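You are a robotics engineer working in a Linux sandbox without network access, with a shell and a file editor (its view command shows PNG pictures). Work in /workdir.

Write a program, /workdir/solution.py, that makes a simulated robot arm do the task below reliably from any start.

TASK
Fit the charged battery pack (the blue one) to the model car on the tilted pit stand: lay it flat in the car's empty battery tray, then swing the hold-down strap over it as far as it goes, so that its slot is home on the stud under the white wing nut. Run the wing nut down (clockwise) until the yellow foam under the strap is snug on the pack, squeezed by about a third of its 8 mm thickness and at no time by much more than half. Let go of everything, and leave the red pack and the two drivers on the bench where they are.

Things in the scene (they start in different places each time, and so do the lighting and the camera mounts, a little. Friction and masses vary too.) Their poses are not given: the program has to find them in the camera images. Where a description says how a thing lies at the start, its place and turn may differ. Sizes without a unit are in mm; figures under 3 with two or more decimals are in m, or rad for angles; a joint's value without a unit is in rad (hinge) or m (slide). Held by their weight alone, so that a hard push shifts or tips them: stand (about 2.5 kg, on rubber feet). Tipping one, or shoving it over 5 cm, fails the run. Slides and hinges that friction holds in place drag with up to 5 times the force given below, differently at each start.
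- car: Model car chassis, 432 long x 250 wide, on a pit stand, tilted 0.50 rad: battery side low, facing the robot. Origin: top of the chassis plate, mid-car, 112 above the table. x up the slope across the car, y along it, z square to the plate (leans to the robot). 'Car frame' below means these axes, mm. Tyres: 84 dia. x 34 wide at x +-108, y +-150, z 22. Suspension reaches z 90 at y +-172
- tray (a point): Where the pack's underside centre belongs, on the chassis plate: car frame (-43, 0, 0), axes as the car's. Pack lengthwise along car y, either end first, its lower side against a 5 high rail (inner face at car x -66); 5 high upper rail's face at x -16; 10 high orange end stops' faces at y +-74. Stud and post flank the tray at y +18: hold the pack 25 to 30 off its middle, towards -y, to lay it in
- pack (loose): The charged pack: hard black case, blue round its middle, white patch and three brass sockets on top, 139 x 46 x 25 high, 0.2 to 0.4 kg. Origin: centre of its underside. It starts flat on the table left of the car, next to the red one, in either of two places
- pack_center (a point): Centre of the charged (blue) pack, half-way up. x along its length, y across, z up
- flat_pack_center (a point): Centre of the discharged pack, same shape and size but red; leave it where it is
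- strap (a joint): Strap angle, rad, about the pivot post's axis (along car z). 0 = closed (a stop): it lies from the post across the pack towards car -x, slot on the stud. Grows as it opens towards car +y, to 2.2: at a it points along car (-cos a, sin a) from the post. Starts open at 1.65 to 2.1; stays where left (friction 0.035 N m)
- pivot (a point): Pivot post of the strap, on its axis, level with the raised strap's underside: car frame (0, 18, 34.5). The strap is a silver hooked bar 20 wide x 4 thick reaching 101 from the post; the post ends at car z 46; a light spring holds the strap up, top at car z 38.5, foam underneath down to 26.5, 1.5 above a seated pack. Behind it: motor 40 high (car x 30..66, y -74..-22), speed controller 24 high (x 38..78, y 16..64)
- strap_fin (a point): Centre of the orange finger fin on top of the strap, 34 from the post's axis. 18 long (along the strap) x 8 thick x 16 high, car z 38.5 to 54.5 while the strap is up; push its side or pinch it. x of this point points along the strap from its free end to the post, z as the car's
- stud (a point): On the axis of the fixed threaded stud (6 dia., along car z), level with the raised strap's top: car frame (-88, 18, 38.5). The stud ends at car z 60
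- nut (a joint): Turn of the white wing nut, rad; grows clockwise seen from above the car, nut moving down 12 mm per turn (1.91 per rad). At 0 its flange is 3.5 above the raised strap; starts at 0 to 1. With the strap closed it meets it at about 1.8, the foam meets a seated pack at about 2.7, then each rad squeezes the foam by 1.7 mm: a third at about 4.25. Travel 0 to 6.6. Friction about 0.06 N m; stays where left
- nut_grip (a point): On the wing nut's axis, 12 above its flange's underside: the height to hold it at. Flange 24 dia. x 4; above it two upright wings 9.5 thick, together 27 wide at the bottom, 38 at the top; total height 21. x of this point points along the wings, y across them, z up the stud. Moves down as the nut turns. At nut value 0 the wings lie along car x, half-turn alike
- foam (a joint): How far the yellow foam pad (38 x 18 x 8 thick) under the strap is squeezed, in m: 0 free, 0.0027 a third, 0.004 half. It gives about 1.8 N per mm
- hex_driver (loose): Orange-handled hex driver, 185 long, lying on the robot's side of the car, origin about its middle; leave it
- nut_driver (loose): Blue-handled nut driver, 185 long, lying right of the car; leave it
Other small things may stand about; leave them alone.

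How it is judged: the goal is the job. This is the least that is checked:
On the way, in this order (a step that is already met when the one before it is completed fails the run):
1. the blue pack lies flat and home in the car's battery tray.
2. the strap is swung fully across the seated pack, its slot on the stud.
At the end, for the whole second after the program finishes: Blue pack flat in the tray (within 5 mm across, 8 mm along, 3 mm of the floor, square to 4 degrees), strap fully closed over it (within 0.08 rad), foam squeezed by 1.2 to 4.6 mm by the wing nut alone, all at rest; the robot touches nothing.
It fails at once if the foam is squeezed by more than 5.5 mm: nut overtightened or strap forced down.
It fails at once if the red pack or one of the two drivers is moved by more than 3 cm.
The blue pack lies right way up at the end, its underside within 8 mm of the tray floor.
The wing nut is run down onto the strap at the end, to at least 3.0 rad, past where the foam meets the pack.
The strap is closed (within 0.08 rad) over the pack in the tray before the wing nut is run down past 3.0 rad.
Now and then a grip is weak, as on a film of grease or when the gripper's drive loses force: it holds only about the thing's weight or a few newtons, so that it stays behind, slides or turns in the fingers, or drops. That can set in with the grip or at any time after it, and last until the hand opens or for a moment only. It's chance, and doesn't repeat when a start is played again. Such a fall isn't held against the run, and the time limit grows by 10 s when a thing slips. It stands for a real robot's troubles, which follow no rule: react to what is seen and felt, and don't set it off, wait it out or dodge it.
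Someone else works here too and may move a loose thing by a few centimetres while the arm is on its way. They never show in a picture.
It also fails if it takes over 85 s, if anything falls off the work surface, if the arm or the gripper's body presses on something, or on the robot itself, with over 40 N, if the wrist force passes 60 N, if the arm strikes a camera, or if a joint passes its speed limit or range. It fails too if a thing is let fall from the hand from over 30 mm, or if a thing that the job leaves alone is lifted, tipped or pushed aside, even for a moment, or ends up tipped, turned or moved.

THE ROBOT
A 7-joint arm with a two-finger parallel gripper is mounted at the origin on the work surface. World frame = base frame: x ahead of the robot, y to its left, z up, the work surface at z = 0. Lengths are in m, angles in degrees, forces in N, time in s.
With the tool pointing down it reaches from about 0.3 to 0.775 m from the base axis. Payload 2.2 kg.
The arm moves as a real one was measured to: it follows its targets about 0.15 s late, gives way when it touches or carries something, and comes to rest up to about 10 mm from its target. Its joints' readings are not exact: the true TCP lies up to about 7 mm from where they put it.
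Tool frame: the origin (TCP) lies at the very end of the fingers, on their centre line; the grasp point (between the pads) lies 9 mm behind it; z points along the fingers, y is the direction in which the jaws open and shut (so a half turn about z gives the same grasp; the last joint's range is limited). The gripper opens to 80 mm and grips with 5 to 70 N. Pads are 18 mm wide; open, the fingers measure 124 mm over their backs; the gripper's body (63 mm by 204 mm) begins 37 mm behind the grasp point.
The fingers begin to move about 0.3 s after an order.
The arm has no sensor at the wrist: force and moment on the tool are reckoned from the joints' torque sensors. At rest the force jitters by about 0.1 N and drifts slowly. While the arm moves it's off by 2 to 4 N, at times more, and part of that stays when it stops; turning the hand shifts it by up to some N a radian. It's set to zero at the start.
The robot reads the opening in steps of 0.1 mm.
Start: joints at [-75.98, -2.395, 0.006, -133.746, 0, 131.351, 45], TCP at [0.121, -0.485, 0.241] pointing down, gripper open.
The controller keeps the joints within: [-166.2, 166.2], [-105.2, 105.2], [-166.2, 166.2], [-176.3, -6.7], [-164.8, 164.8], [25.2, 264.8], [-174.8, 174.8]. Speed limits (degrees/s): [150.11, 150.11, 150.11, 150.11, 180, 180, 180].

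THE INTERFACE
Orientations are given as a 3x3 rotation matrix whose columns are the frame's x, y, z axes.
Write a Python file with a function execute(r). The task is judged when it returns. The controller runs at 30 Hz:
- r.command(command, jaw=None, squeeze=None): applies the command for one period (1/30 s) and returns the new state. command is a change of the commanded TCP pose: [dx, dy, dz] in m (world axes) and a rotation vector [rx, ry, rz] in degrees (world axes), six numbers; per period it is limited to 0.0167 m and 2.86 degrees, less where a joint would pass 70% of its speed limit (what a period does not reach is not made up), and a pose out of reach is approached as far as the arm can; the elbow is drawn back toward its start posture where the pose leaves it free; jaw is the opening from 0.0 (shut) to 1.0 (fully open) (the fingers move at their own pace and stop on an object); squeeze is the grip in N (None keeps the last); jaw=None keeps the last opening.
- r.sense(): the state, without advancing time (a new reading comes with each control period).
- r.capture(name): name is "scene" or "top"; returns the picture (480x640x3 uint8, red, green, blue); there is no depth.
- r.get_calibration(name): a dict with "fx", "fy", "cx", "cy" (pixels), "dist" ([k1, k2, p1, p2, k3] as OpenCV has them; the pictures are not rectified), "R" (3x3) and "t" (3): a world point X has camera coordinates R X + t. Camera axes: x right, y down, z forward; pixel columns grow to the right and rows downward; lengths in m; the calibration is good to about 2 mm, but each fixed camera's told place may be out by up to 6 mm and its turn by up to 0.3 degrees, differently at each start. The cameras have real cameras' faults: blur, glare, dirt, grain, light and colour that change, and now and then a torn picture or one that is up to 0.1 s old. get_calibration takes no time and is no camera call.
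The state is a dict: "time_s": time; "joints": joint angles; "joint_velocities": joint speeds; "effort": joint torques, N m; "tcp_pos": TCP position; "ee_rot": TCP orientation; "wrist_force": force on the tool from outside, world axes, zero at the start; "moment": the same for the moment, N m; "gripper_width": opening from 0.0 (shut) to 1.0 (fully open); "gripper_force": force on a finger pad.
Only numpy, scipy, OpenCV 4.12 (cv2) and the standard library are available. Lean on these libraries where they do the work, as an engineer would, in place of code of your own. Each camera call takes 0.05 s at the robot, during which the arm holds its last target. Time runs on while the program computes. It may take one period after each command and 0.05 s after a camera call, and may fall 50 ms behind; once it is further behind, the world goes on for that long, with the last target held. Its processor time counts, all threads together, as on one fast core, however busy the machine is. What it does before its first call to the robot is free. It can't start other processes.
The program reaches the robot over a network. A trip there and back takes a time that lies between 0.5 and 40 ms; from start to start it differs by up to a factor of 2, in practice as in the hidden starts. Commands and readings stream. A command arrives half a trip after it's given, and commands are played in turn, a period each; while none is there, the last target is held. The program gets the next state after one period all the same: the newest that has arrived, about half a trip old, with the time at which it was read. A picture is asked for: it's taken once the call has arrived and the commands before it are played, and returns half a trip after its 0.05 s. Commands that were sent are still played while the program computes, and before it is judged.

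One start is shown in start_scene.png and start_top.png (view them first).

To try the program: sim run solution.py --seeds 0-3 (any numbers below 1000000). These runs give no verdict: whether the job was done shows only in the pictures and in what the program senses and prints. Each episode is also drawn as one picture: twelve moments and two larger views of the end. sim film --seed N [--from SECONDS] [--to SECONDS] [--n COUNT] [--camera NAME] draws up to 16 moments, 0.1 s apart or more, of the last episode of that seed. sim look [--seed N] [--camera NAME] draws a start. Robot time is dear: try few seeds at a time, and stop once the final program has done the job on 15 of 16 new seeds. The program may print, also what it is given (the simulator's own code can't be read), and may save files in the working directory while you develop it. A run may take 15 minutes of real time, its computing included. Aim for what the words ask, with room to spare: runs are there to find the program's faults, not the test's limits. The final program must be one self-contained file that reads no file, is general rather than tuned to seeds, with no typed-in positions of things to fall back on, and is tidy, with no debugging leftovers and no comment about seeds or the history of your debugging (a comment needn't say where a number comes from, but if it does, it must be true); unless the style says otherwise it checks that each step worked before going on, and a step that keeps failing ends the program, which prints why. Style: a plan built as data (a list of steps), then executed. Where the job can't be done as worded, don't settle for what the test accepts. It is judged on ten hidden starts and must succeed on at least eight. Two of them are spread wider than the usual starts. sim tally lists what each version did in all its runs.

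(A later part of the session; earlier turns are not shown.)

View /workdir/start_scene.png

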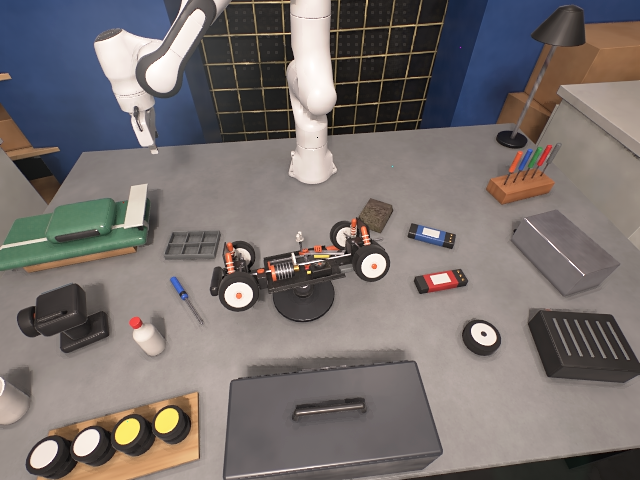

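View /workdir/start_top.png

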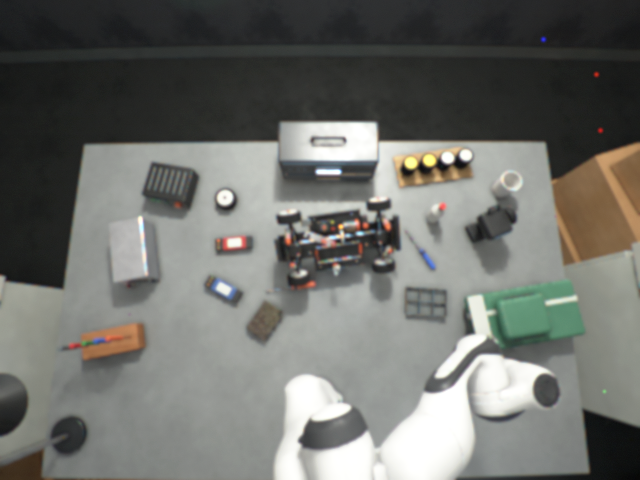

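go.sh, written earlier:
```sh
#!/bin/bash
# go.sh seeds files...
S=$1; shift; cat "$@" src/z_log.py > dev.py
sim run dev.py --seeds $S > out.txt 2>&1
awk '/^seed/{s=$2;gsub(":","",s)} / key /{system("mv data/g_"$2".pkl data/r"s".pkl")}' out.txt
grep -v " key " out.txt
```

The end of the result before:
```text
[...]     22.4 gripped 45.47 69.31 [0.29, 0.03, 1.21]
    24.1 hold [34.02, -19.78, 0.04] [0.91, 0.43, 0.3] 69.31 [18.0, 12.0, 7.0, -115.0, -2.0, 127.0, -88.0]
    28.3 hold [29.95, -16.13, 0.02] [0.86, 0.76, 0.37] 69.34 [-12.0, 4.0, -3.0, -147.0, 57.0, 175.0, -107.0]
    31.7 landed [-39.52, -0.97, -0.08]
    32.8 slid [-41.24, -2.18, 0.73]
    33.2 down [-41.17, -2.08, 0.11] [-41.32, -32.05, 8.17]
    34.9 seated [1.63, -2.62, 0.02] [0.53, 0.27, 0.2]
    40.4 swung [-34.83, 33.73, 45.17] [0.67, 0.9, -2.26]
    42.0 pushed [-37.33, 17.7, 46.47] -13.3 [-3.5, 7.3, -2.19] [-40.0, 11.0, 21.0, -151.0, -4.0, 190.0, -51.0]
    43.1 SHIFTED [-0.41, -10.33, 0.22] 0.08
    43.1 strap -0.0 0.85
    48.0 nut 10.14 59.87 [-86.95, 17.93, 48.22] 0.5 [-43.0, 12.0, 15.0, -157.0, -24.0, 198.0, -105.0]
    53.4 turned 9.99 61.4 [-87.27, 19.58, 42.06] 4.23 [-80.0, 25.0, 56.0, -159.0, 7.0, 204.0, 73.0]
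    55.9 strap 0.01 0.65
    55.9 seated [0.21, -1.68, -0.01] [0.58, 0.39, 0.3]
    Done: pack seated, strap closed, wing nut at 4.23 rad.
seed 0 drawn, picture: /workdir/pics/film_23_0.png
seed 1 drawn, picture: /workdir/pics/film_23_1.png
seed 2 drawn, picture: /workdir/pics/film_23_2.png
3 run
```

```bash
cd /workdir; sim film --seed 0 --from 8.5 --to 14 --n 6 --camera top; python3 sh.py 1,2 24 scene; python3 tail.py 2 39.6 42.3 4 c
```

View /workdir/pics/film_23_0.png

View /workdir/pics/a.png

```text
picture: /workdir/pics/part_0_0.png
39.62 [-32.5  68.   45. ] [-20.   50.7  46.7] [-0.6  0.8  0.2] 0.4 0.4 [ -21   11   12 -149   16  189  -62]
39.76 [-35.8  64.2  44.4] [-24.3  47.9  46.6] [-1.1  1.4  0.2] 0.4 0.4 [ -24   11   13 -149   14  189  -61]
39.89 [-38.5  59.9  43.5] [-27.6  44.1  46.7] [-1.4  2.7 -0.7] 0.4 0.4 [ -26   11   15 -150   12  189  -60]
40.02 [-40.3  55.6  42.9] [-30.5  39.7  46.9] [-1.5  1.6  0.4] 0.4 0.4 [ -28   11   16 -151   10  190  -59]
40.16 [-40.9  52.5  43.4] [-32.7  35.2  47.2] [ 0.   0.6 -0.6] 0.5 0.4 [ -31   11   17 -151    8  190  -58]
40.29 [-41.2  51.9  45.1] [-33.8  31.6  47.5] [-0.1  1.5 -0.7] 0.5 0.4 [ -32   11   18 -151    7  190  -57]
40.42 [-41.   51.7  44.6] [-34.1  30.4  47.7] [-0.5  1.9 -1.3] 0.4 0.4 [ -33   11   19 -151    6  190  -56]
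40.56 [-40.8  49.7  43.9] [-34.4  30.8  47.6] [-2.1  1.4 -0.5] 0.0 0.4 [ -33   11   19 -151    5  190  -56]
40.69 [-40.6  47.7  43.6] [-34.5  29.6  47.7] [-3.2  2.9 -0.5] 0.5 0.4 [ -34   11   19 -151    4  190  -55]
40.83 [-40.4  45.8  43.2] [-34.7  28.2  47.9] [-2.8  3.9 -1.4] 0.9 0.4 [ -34   11   19 -151    3  190  -55]
40.96 [-40.1  43.6  42.7] [-34.7  28.1  48. ] [-2.6  5.6 -3.6] 1.7 0.4 [ -35   11   19 -151    2  190  -54]
41.09 [-39.8  41.1  42.2] [-34.7  28.   48.2] [-2.2  6.5 -4.5] 2.3 0.4 [ -35   11   19 -151    1  190  -54]
41.23 [-39.5  38.2  41.7] [-34.8  27.7  48.1] [-2.3  8.4 -3.2] 3.2 0.4 [ -36   11   20 -151    0  190  -53]
41.36 [-39.3  35.2  41.5] [-35.1  26.5  48.2] [-3.6  8.6 -2.5] 3.4 0.4 [ -37   11   20 -151   -1  190  -53]
41.49 [-38.9  32.5  41.3] [-35.5  23.7  48.4] [-4.   8.5 -1.7] 3.4 0.4 [ -38   11   20 -151   -2  190  -52]
41.62 [-38.5  30.3  41.2] [-35.9  20.3  48.6] [-4.   8.  -1.4] 3.3 0.4 [ -39   11   21 -151   -2  190  -52]
41.76 [-38.1  28.4  41.1] [-36.2  17.7  48.7] [-4.8  8.  -0.3] 3.2 0.4 [ -39   11   21 -151   -3  190  -52]
41.89 [-37.7  26.5  41. ] [-36.3  16.   48.9] [-5.   7.6 -1. ] 3.2 0.4 [ -40   11   21 -151   -4  190  -51]
42.02 [-37.4  25.2  42.1] [-36.5  14.6  49. ] [-5.   8.7 -1. ] 3.2 0.4 [ -40   11   21 -151   -4  190  -51]
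42.16 [-42.4  32.6  48.8] [-36.8  13.4  49. ] [-2.8  4.8 -0.6] 1.7 0.4 [ -41   11   22 -151   -4  190  -51]
42.29 [-42.5  36.4  49.1] [-36.8  13.8  49. ] [-2.   2.5  0.4] 0.7 0.4 [ -41   11   21 -151   -4  190  -50]
```

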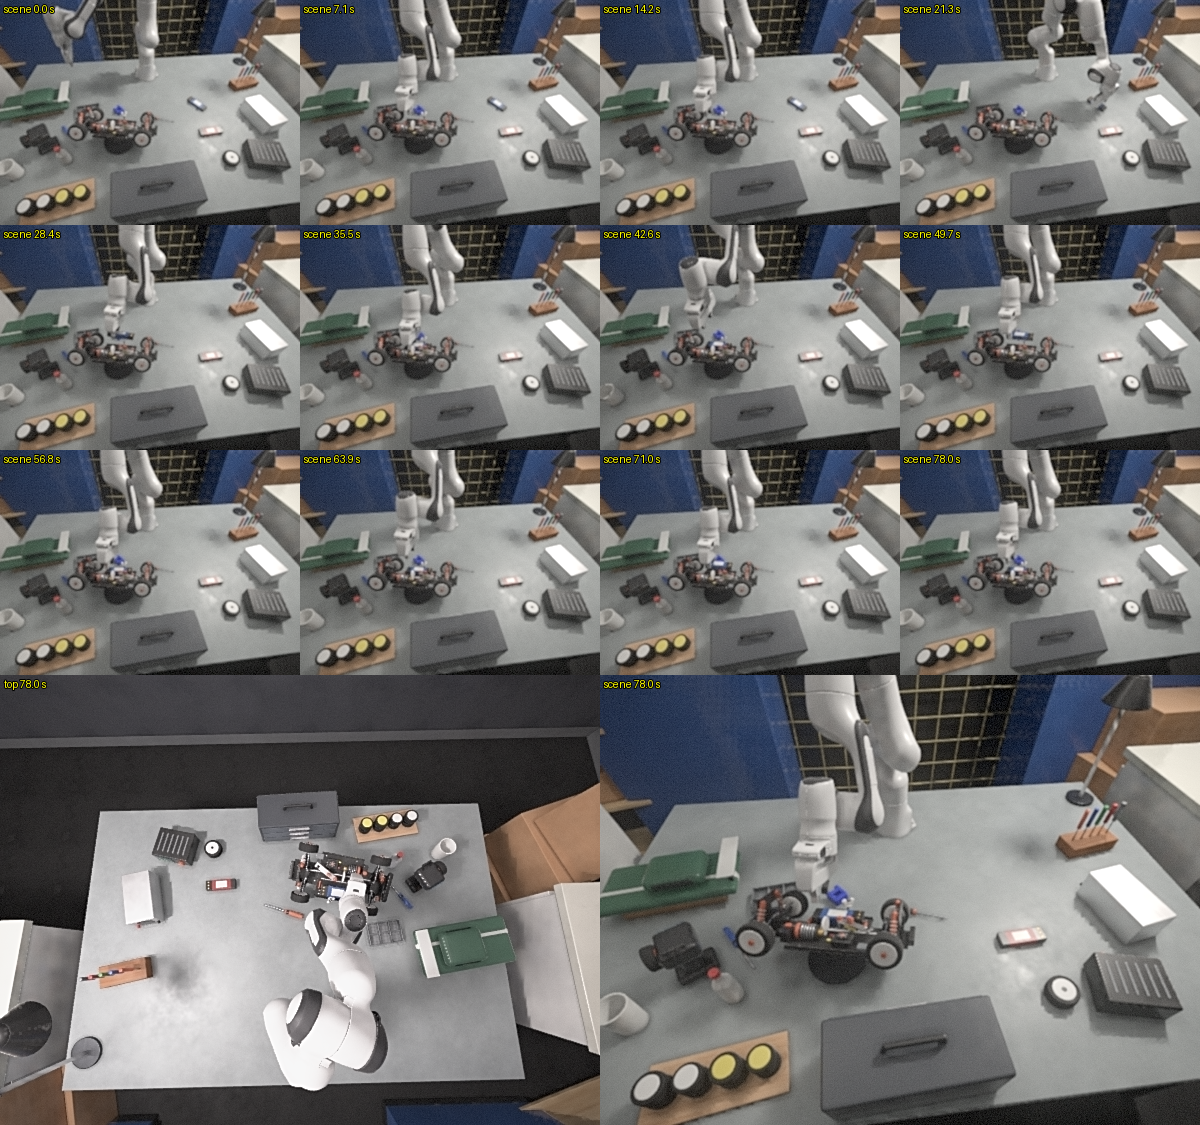

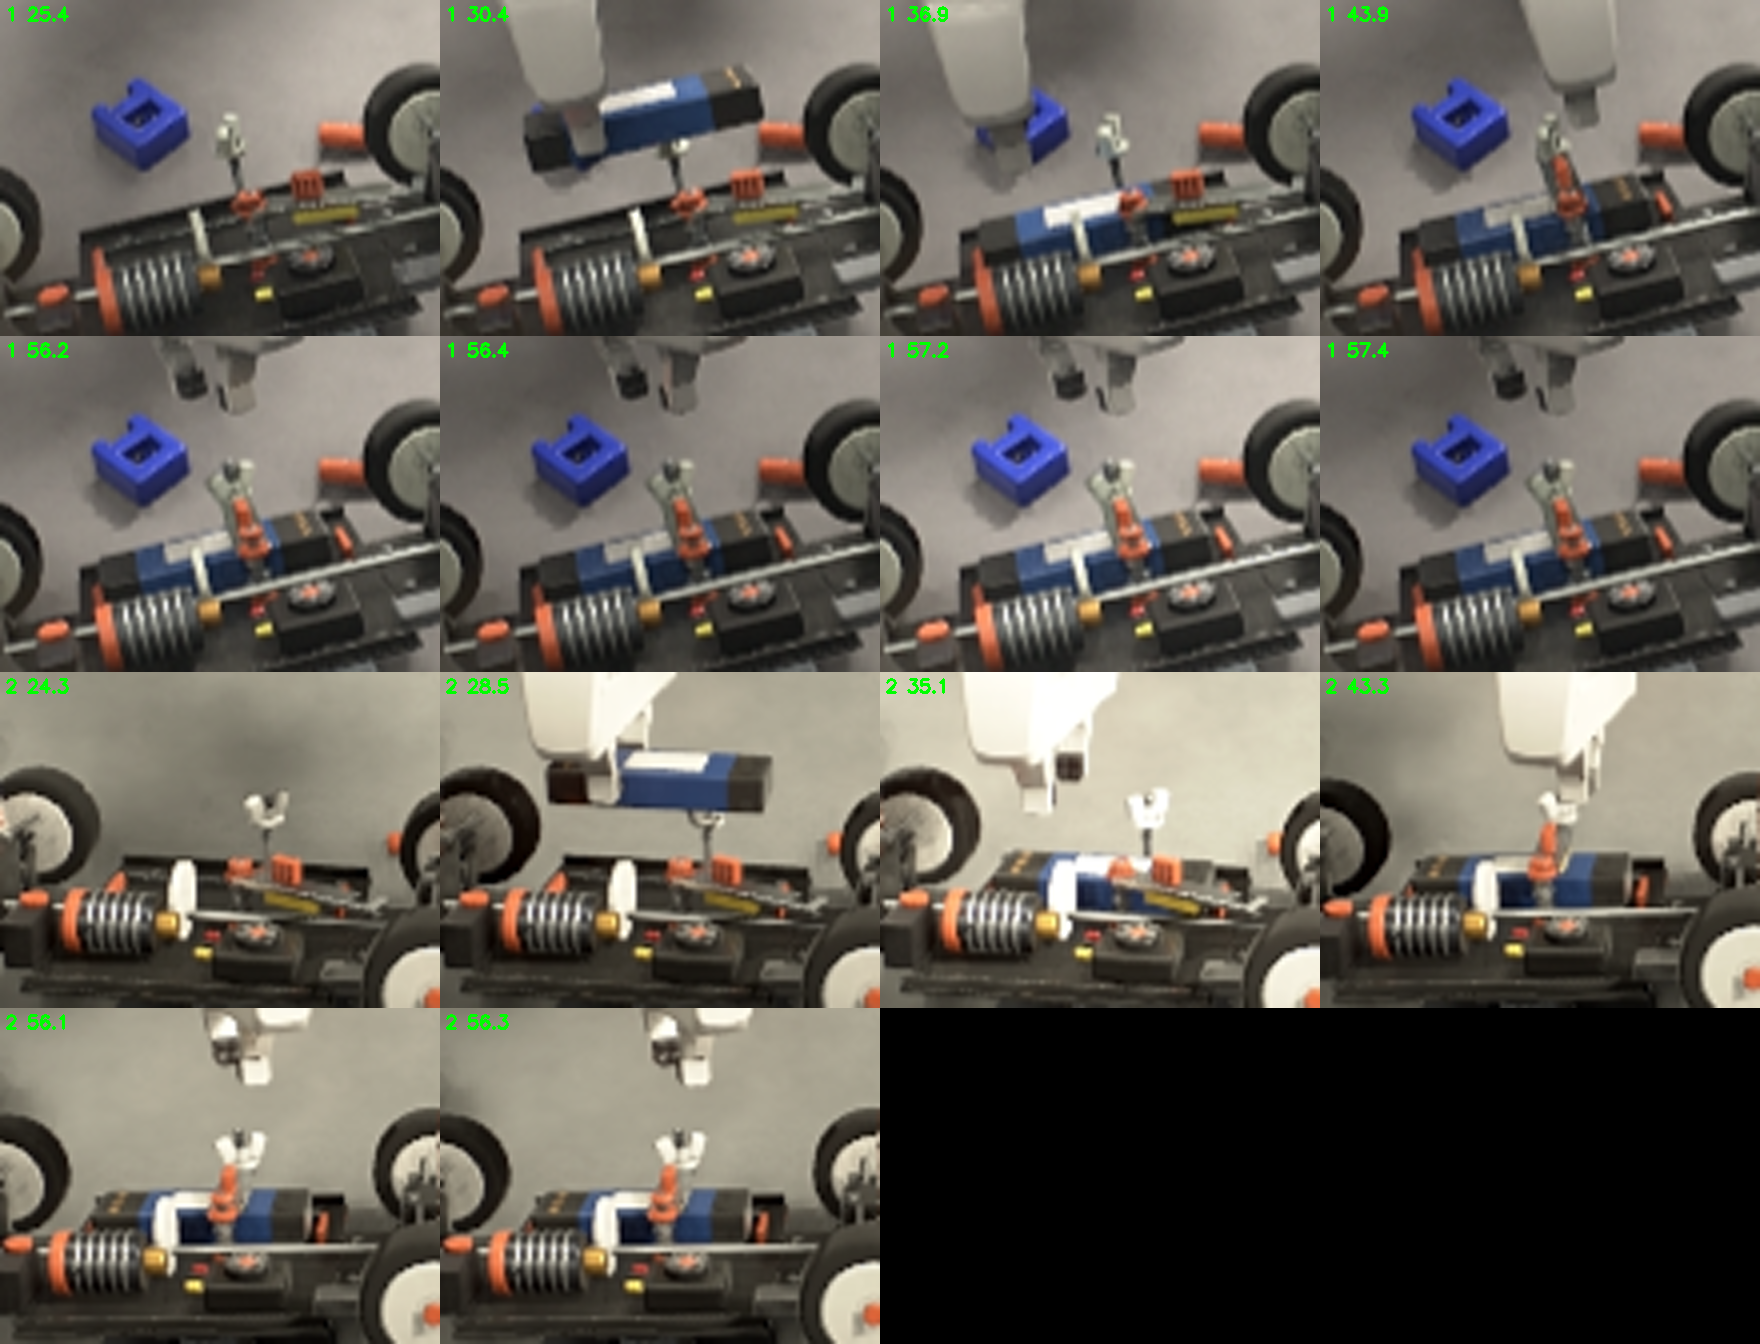

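```bash
cd /workdir; python3 - <<'E'
s=open('src/z_log.py').read()
s=s.replace("        _pk.dump(","""        for i in range(0,len(s.pics)-2,3):
            a,b,c=[p[2] for p in s.pics[i:i+3]];m=np.maximum(np.minimum(a,b),np.minimum(np.maximum(a,b),c));s.pics[i:i+3]=[(p[0],p[1],m) for p in s.pics[i:i+3]]
        _pk.dump(""")
open('src/z_log.py','w').write(s)

s=open('src/a_vision.py').read()
a=s.index("def pitched_pack_fit");b=s.index("def strap_frame")
s=s[:a]+'''def pitched_pack_fit(view, frame, heading, start):
    """Fit (along, height, pitch) of a pack that lies along the x axis of `frame`, turned about its y axis."""
    def pose_of(along, height, pitch):
        return frame.child(np.zeros(3), turn(pitch * Y)).child([along, 0, height], turn(heading * Z))

    return fit_pack(view, pose_of, start)


'''+s[b:]
open('src/a_vision.py','w').write(s)

s=open('src/c_job.py').read()
s=s.replace("        self.hold = None\n","        self.heading = 0.0                  # 0 if the sockets are on the long end, else pi\n        self.hold = None\n")
s=s.replace("options.append((cost, grasp, facing, np","options.append((cost, grasp, facing, 0 if end > 0 else np.pi, np").replace("self.facing, opening, to_car = min","self.facing, self.heading, opening, to_car = min")
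s=s.replace("TRAVEL_HEIGHT = 255.0 ","SQUARE_GRIP = 45.3                                  # the opening read with both pads flat on the pack\nTRAVEL_HEIGHT = 255.0 ")
s=s.replace('''    def grip_pack(self):
        self.close_on_pack(self.grasp)
''','''    def grip_pack(self):
        """Grip the pack. If it locks askew between the pads, which widens the grip, turn the hand to suit."""
        arm = self.arm
        self.close_on_pack(self.grasp)
        first, width = arm.goal, arm.opening
        skew = (width - SQUARE_GRIP) / (2 * TIP_HALF_WIDTH)
        for twist in (skew, -skew, 0) if skew > 0.022 else ():
            arm.set_jaws(54)
            arm.wait(0.35)
            arm.move(first.child(np.zeros(3), turn(twist * Z)))
            arm.work_jaws(0, 70)
            self.say('regrip', twist, arm.opening)
            if arm.opening < width - 0.15:
                break
''')
a=s.index("        for droops in");b=s.index("    def lift_pack")
s=s[:a]+'''        for droops in ([0.0], [0.0, 0.3, 0.6, 0.9, 1.2]):
            fits = [(pitched_pack_fit(view, pads, heading, [GRIP_OFFSET, -GRIP_HEIGHT - PAD_CENTRE, droop]), heading)
                    for heading, droop in product((0, np.pi), droops)]
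            fit, heading = max(fits, key=lambda one: is_blue_pack(one[0]) + one[0].match + 0.06 * (one[1] == self.heading))
            self.say('hold', fit.values, fit[1:], heading == self.heading, [[f.values[0], f.match] for f, _ in fits[:2]], self.arm.opening, self.arm.pad_force)
            if fit.match > 0.68 and fit.blueness > 0.1 and abs(fit.values[2]) < 0.15:
                break
        return Hold(*fit.values, heading) if is_blue_pack(fit) else None

'''+s[b:]
s=s.replace('"along height droop")','"along height droop heading")')
a=s.index("    def lay_pack");b=s.index("    def check_pack_seated")
s=s[:a]+'''    def lay_pack(self):
        """Lower the pack onto the tray's floor, trying beside the first place if it rests on a rail or a stop.

        A drooping end lands first, and the pack then levels itself by pivoting between the pads.
        """
        arm, car, hand = self.arm, self.car, self.over_tray()
        underside, down = np.array([self.hold.along, 0, self.hold.height]), -car.rot[:, 2]

        def place():
            return car.to_local(self.pads(arm.pose).to_world(underside))

        def stopped():
            return resists() or self.pack_gone()

        for aim in ([-40.5, 0, 16], [-41.5, 4, 14], [-41.5, -4, 14], [-38.5, 0, 14]):
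            resists = arm.resists(down, 9)
            if not arm.move(hand.shifted(car.to_world(aim) - self.pads(hand).to_world(underside)), 55, stopped):
                arm.settle(1.0)
                resists = arm.resists(down, 6)
            f0, m0 = arm.force, arm.state['moment']
            arm.creep(down, place()[2] + 10, stopped)
            df = arm.force - f0
            dm = (arm.state['moment'] - m0) * 1000 - np.cross(210 * arm.pose.rot[:, 2], df)
            self.say('landed', place(), df @ car.rot, (dm @ car.rot).round())
            if self.pack_gone():
                raise StepFailed("the pack slipped out of the fingers over the tray")
            if place()[2] < 3:
                return
        if place()[2] > 7:
            raise StepFailed("the pack came to rest above the tray's floor")

    def release_pack(self):
        """Let go, and with the upper finger push the pack square against the lower rail."""
        arm, car, opening = self.arm, self.car, 54
        arm.work_jaws(opening)
        _, y, z = self.tcp_on_car()
        home = TRAY_X + PACK_HALF_WIDTH - opening / 2
        arm.move(Pose(car.to_world([home + 4, y, max(z, 8.5)]), arm.goal.rot), 40)
        arm.creep(-car.rot[:, 0], 10, lambda: arm.pad_force > 1.8 or self.tcp_on_car()[0] < home - 1, 12)
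        self.say('squared', self.tcp_on_car() - [home, 0, 0], arm.pad_force)
        arm.move(Pose(car.to_world([TRAY_X, y, z + 6]), arm.goal.rot), 60)
        self.rise_from_car(speed=70)

'''+s[b:]
s=s.replace("turn(np.pi / 2 * Z)), 0, 0, [0])","turn(np.pi / 2 * Z)), self.heading, [0, 0, 0])")
s=s.replace('''in the fingers")

    # ---- laying''','''in the fingers")
        self.heading = hold.heading

    # ---- laying''')
s=s.replace("> [8, 4, 0.06]","> [12, 4.5, 0.07]")
a=s.index("        if not jammed:");b=s.index("        arm.move(arm.goal.shifted(-9")
s=s[:a]+'''        harder = arm.resists(closing, 3.5)

        def to_go():
            return (self.behind_fin(0, 46).pos - arm.pose.pos) @ closing

        def at_stop():              # a few newtons more would slide the stand
            return to_go() < -0.5 or (to_go() < 1.2 and harder()) or (calm - arm.force) @ closing > 10

        if not jammed:
            arm.creep(closing, 20, at_stop, 10)
            arm.rebase()
        short = to_go()
        self.say('pushed', self.tcp_on_car(), short, (arm.force - calm) @ self.car.rot, arm.state['joints'].round())
'''+s[b:]
s=s.replace("self.strap > 0.07","self.strap > 0.1")
open('src/c_job.py','w').write(s)
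E
rm -f data/g_*; ./go.sh 0 src/[abc]_*.py;./go.sh 8-11 src/[abc]_*.py
```

```text
seed 0: ran (65.79 s, 1.23 s of it while the program computed)
  peaks (forces smoothed over 0.04 s; joint_speed as a share of its limit): {'wrist_N': 11.95, 'joint_speed': 0.54}
  printed:
    0.0 strap 2.04 0.99
    0.0 car [570.15, -212.63, -0.21] [11.0, 4.0, 0.0]
    0.0 pack ['scene', 'top'] [[354.87, 315.54, -2.54, 0.83, 1.0, 0.22], [360.99, 307.35, -2.51, 0.82, 1.0, 0.12]]
    9.5 touch [-41.3, -48.01, 0.64]
    11.7 touch [-41.22, -65.08, 6.48]
    13.1 touch [-46.85, -57.71, 3.32]
    13.1 offset [4.85, -0.08, 0.64] [-50.0, 27.0, 21.0, -137.0, -7.0, 189.0, -59.0]
    13.5 grasp 1.0 78.0 241.92
    18.9 pack ['scene'] [[358.62, 314.76, -2.53, 0.83, 1.0, 0.21]]
    18.9 grasp 1.0 78.0 243.06
    22.6 gripped 45.91 68.2 [-0.2, -0.75, -0.49]
    23.9 regrip 0.03 46.21
    25.2 regrip -0.03 45.47
    26.9 hold [25.72, -10.47, 0.01] [0.8, 0.46, 0.16] 1.0 [[25.72, 0.8], [25.43, 0.77]] 45.47 69.19
    32.2 hold [32.85, -15.6, 0.02] [0.73, 0.7, 0.31] 1.0 [[32.85, 0.73], [24.79, 0.62]] 45.47 69.23
    35.0 landed [-40.84, -0.07, 3.48] [-3.25, 3.93, 17.09] [134.0, -231.0, -51.0]
    36.5 landed [-43.33, 3.27, 7.38] [-2.08, 2.31, 12.01] [190.0, 289.0, -16.0]
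    38.5 landed [-42.85, -4.82, 11.5] [0.28, 1.11, 6.48] [-276.0, -72.0, -69.0]
    40.3 landed [-39.4, 0.21, 3.29] [-1.0, -0.68, 10.26] [246.0, -118.0, 105.0]
    42.2 squared [-0.16, -31.94, 11.51] 1.59
    43.8 seated [-0.26, 0.23, -0.0] [0.6, 0.41, 0.26]
    49.7 swung [-35.49, 37.39, 44.3] [1.74, 5.06, -5.0]
    50.6 pushed [-36.58, 30.73, 45.32] -0.27 [-0.54, 8.39, -5.4] [-34.0, 16.0, 15.0, -144.0, -4.0, 187.0, -50.0]
    51.7 SHIFTED [-0.29, -1.44, 0.16] 0.01
    51.7 strap -0.0 0.69
    56.0 nut 10.88 56.4 [-86.87, 17.91, 47.66] 0.5 [-35.0, 15.0, 10.0, -150.0, -17.0, 194.0, -103.0]
    61.5 turned 10.14 59.98 [-87.32, 19.78, 40.46] 4.23 [-54.0, 20.0, 37.0, -149.0, 23.0, 196.0, 73.0]
    64.0 strap 0.03 0.76
    64.0 seated [0.09, -0.1, 0.02] [0.61, 0.46, 0.28]
    Done: pack seated, strap closed, wing nut at 4.23 rad.
seed 0 drawn, picture: /workdir/pics/film_24_0.png
1 run
seed 8: ran (60.36 s, 1.68 s of it while the program computed)
  peaks (forces smoothed over 0.04 s; joint_speed as a share of its limit): {'wrist_N': 14.11, 'joint_speed': 0.65}; upsets: ['pack was moved 16 mm at 18.0 s']
  printed:
    0.0 strap 1.85 1.16
    0.0 car [544.81, -90.19, 0.07] [-4.5, -2.5, 0.0]
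    0.0 pack ['scene', 'top'] [[473.74, 319.38, 1.42, 0.84, 1.0, 0.3], [468.78, 323.49, 1.41, 0.88, 1.0, 0.26]]
    10.0 touch [-40.86, -48.64, 2.74]
    12.1 touch [-40.08, -63.77, 8.38]
    13.5 touch [-51.42, -57.89, 5.92]
    13.5 offset [0.28, 1.23, 2.74] [-57.0, 23.0, 34.0, -148.0, -9.0, 192.0, -68.0]
    13.9 grasp 1.0 60.0 115.6
    18.3 pack ['scene'] [[481.8, 333.5, 1.42, 0.87, 1.0, 0.33]]
    18.3 grasp 1.0 77.52 127.54
    22.4 gripped 45.91 68.19 [0.77, 1.59, -1.26]
    23.7 regrip 0.03 46.36
    25.0 regrip -0.03 45.61
    26.7 hold [32.46, -21.73, -0.01] [0.67, 0.49, 0.25] 1.0 [[32.46, 0.67], [28.58, 0.64]] 45.61 68.89
    26.7 hold [32.46, -21.73, -0.01] [0.67, 0.49, 0.25] 1.0 [[32.46, 0.67], [32.67, 0.67]] 45.61 68.89
    31.3 hold [32.0, -19.68, 0.01] [0.85, 0.88, 0.46] 1.0 [[32.0, 0.85], [30.66, 0.82]] 45.61 68.93
    34.8 landed [-40.45, -0.68, -0.97] [1.17, 4.19, 15.7] [286.0, 433.0, -50.0]
    36.3 squared [0.77, -35.84, 11.28] 2.0
    37.8 seated [-0.55, -1.76, -0.0] [0.42, 0.24, 0.25]
    43.2 swung [-34.76, 34.64, 45.82] [2.0, 3.47, 2.41]
    44.1 pushed [-36.4, 30.73, 43.45] -0.27 [-2.71, 8.17, 2.51] [-63.0, 15.0, 61.0, -153.0, 41.0, 192.0, -98.0]
    45.2 strap -0.02 0.94
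    50.0 nut 11.03 57.02 [-89.34, 19.46, 45.8] 0.49 [-49.0, 11.0, 33.0, -163.0, -12.0, 199.0, -117.0]
    55.5 turned 10.58 60.73 [-86.89, 16.24, 40.24] 4.24 [-76.0, 30.0, 60.0, -163.0, 11.0, 213.0, 66.0]
    58.0 SHIFTED [-0.99, 0.14, 0.54] 0.01
    58.0 strap 1.51 0.9
    'withdraw' failed: the strap is not seen closed
    58.8 strap 1.5 0.9
    'withdraw' failed: the strap is not seen closed
    Stopping: 'withdraw' failed 2 times.
seed 9: ran (57.22 s, 1.32 s of it while the program computed)
  peaks (forces smoothed over 0.04 s; joint_speed as a share of its limit): {'wrist_N': 14.17, 'joint_speed': 0.55}; upsets: ['pack was moved 22 mm at 18.1 s']
  printed:
    0.0 strap 2.06 0.82
    0.0 car [659.13, -70.73, 0.08] [11.5, -2.0, 0.0]
    0.0 pack ['scene', 'top'] [[453.35, 213.03, -3.02, 0.81, 1.0, 0.24], [452.91, 211.1, -3.03, 0.73, 1.0, 0.11]]
    9.4 touch [-41.21, -47.83, 2.59]
    11.8 touch [-40.62, -67.7, 8.0]
    13.6 touch [-49.86, -61.56, 4.78]
    13.6 offset [1.84, -2.7, 2.59] [-35.0, 32.0, 21.0, -126.0, -0.0, 183.0, -68.0]
    14.0 grasp 1.0 78.0 52.67
    18.5 pack ['scene'] [[434.37, 199.62, -3.02, 0.73, 0.98, 0.23]]
    18.5 grasp 1.0 78.0 67.54
    22.5 gripped 45.61 68.76 [0.23, -0.22, 0.02]
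    24.2 hold [34.19, -13.27, -0.01] [0.78, 0.7, 0.27] 1.0 [[37.87, 0.69], [34.19, 0.78]] 45.61 68.77
    28.3 hold [31.38, -18.0, -0.02] [0.91, 0.75, 0.44] 1.0 [[33.85, 0.84], [31.38, 0.91]] 45.61 68.81
    32.1 landed [-39.57, -0.21, 0.85] [-2.11, 0.65, 7.32] [142.0, -284.0, 7.0]
    34.0 squared [-0.1, -31.58, 11.64] 1.63
    35.6 seated [-1.57, -1.96, -0.01] [0.68, 0.41, 0.39]
    41.2 swung [-35.57, 37.35, 44.49] [1.99, 3.98, -3.85]
    42.1 pushed [-36.79, 30.99, 45.62] -0.01 [-1.34, 8.11, -5.22] [-22.0, 22.0, 17.0, -133.0, 2.0, 182.0, -60.0]
    43.2 SHIFTED [-0.52, -0.77, 0.28] 0.01
    43.2 strap -0.0 0.77
    47.5 nut 10.58 57.49 [-86.37, 17.63, 47.97] 0.5 [-31.0, 21.0, 20.0, -141.0, -14.0, 188.0, -111.0]
    52.9 turned 9.99 59.94 [-86.81, 18.86, 41.28] 4.23 [-30.0, 23.0, 30.0, -137.0, 42.0, 188.0, 54.0]
    55.4 strap -0.06 0.83
    55.4 seated [-0.94, -2.03, -0.0] [0.71, 0.49, 0.4]
    Done: pack seated, strap closed, wing nut at 4.23 rad.
seed 10: ran (55.53 s, 1.32 s of it while the program computed)
  peaks (forces smoothed over 0.04 s; joint_speed as a share of its limit): {'wrist_N': 9.14, 'joint_speed': 0.67}
  printed:
    0.0 strap 1.71 0.73
    0.0 car [603.62, -17.44, -0.16] [-1.0, -5.0, 0.0]
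    0.0 pack ['scene', 'top'] [[635.4, 323.56, 1.51, 0.83, 1.0, 0.24], [634.86, 322.14, 1.56, 0.81, 1.0, 0.19]]
    9.4 touch [-41.44, -47.82, 1.25]
    11.6 touch [-40.92, -65.49, 4.23]
    12.7 touch [-48.1, -59.63, 5.17]
    12.7 offset [3.6, -0.49, 1.25] [-4.0, 22.0, -3.0, -143.0, -1.0, 194.0, -41.0]
    13.1 grasp 1.0 78.0 60.97
    17.2 pack ['scene'] [[637.66, 322.83, 1.51, 0.86, 0.93, 0.23]]
    17.2 grasp 1.0 78.0 61.73
    21.3 gripped 45.32 69.73 [-0.01, 0.41, -2.13]
    23.0 hold [30.42, -15.47, -0.03] [0.74, 0.26, 0.24] 1.0 [[30.42, 0.74], [30.56, 0.71]] 45.32 69.72
    26.8 hold [26.58, -19.25, 0.01] [0.85, 0.81, 0.39] 1.0 [[26.58, 0.85], [24.98, 0.78]] 45.32 69.73
    30.5 landed [-40.81, 0.16, -0.32] [0.27, -0.88, 9.72] [151.0, 427.0, 260.0]
    32.4 squared [-0.31, -27.26, 12.02] 1.27
    34.0 seated [0.13, -1.31, -0.02] [0.53, 0.33, 0.3]
    39.1 swung [-35.86, 35.43, 45.64] [0.46, 4.18, -1.88]
    40.0 pushed [-36.71, 30.39, 45.69] -0.61 [-1.59, 7.42, -2.07] [30.0, 17.0, -27.0, -144.0, -2.0, 186.0, -28.0]
    41.1 strap -0.02 0.77
    45.8 nut 10.14 60.01 [-88.33, 18.31, 47.08] 0.5 [34.0, 16.0, -30.0, -152.0, -1.0, 194.0, -89.0]
    51.2 turned 10.14 60.0 [-86.97, 18.85, 40.0] 4.23 [5.0, 17.0, 6.0, -148.0, 39.0, 196.0, 86.0]
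    53.7 strap -0.02 0.41
    53.7 seated [0.14, -1.93, 0.01] [0.61, 0.47, 0.3]
    Done: pack seated, strap closed, wing nut at 4.23 rad.
seed 11: stopped at 85.00 s: out of time (85.0 s, 1.54 s of it while the program computed)
  peaks (forces smoothed over 0.04 s; joint_speed as a share of its limit): {'wrist_N': 33.67, 'joint_speed': 0.7}
  printed:
    0.0 strap 2.07 0.79
    0.0 car [523.33, -25.99, -0.21] [-3.5, 4.0, 0.0]
    0.0 pack ['top'] [[378.15, 188.81, -0.51, 0.8, 0.84, 0.1]]
    9.5 touch [-40.97, -47.83, -1.47]
    11.4 touch [-40.52, -60.31, 1.54]
    12.3 touch [-44.22, -54.34, 3.01]
    12.3 offset [7.48, 4.69, -1.47] [-3.0, 16.0, -4.0, -157.0, 4.0, 202.0, -44.0]
    12.7 grasp 1.0 78.0 50.24
    18.1 pack [] []
    20.4 pack ['top'] [[385.24, 197.28, -0.53, 0.58, 0.86, 0.07]]
    20.4 grasp 1.0 78.0 48.03
    25.9 gripped 45.32 69.95 [-0.34, -0.29, 0.58]
    27.6 SHIFTED [-1.34, -3.3, 0.73] 0.03
    27.6 hold [21.02, -24.86, 0.04] [0.83, 0.75, 0.33] 1.0 [[21.02, 0.83], [18.34, 0.77]] 45.32 69.93
    32.2 SHIFTED [1.44, -3.89, -0.79] 0.01
    32.2 hold [34.59, -16.43, 0.02] [0.82, 0.8, 0.45] 1.0 [[34.59, 0.82], [31.87, 0.73]] 45.32 69.94
    33.2 landed [-40.32, 6.2, 51.85] [0.96, -0.82, -1.63] [163.0, 3.0, -9.0]
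    34.9 landed [-41.68, 4.1, 14.91] [-1.53, -0.25, 7.14] [-210.0, 137.0, -9.0]
    36.1 landed [-41.1, -3.59, 14.43] [-1.86, 0.44, 7.15] [-9.0, 22.0, -51.0]
    37.1 landed [-38.16, 0.04, 14.49] [-0.78, 1.28, 7.16] [-307.0, -23.0, -16.0]
    'lay the pack in the tray' failed: the pack came to rest above the tray's floor
    48.0 pack [] []
    48.0 seated [-13.52, -13.81, 0.26] [0.25, 0.25, 0.0]
    51.5 pack ['top'] [[389.25, 194.32, -0.55, 0.79, 0.81, 0.1]]
    51.5 grasp 1.0 78.0 39.83
    54.9 pack [] []
    57.1 pack ['top'] [[387.78, 196.1, -0.53, 0.59, 0.83, 0.04]]
    57.1 grasp 1.0 78.0 41.95
    62.3 gripped 45.32 69.97 [0.65, -1.05, -0.12]
    64.0 SHIFTED [3.28, -0.44, -1.79] -0.0
    64.0 hold [21.18, -23.69, 0.03] [0.82, 0.75, 0.33] 1.0 [[21.18, 0.82], [18.24, 0.76]] 45.32 69.97
    68.6 SHIFTED [2.86, -1.33, -1.56] 0.02
    68.6 hold [29.84, -17.3, 0.01] [0.7, 0.8, 0.44] 1.0 [[29.84, 0.7], [23.05, 0.65]] 45.32 69.97
    72.3 landed [-42.11, 1.41, 17.95] [-1.98, -0.19, -1.11] [-785.0, 184.0, 55.0]
    73.9 landed [-40.76, 3.22, 17.17] [-1.24, 0.04, 6.67] [-310.0, 108.0, -75.0]
    75.7 landed [-38.53, -1.96, 16.91] [1.87, 0.68, 6.83] [-217.0, 291.0, 11.0]
    77.6 landed [-37.83, 0.71, 11.51] [-1.46, -0.24, 19.14] [118.0, 541.0, -60.0]
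    'lay the pack in the tray' failed: the pack came to rest above the tray's floor
seed 8 drawn, picture: /workdir/pics/film_28_8.png
seed 9 drawn, picture: /workdir/pics/film_28_9.png
seed 10 drawn, picture: /workdir/pics/film_28_10.png
seed 11 drawn, picture: /workdir/pics/film_28_11.png
4 run
```

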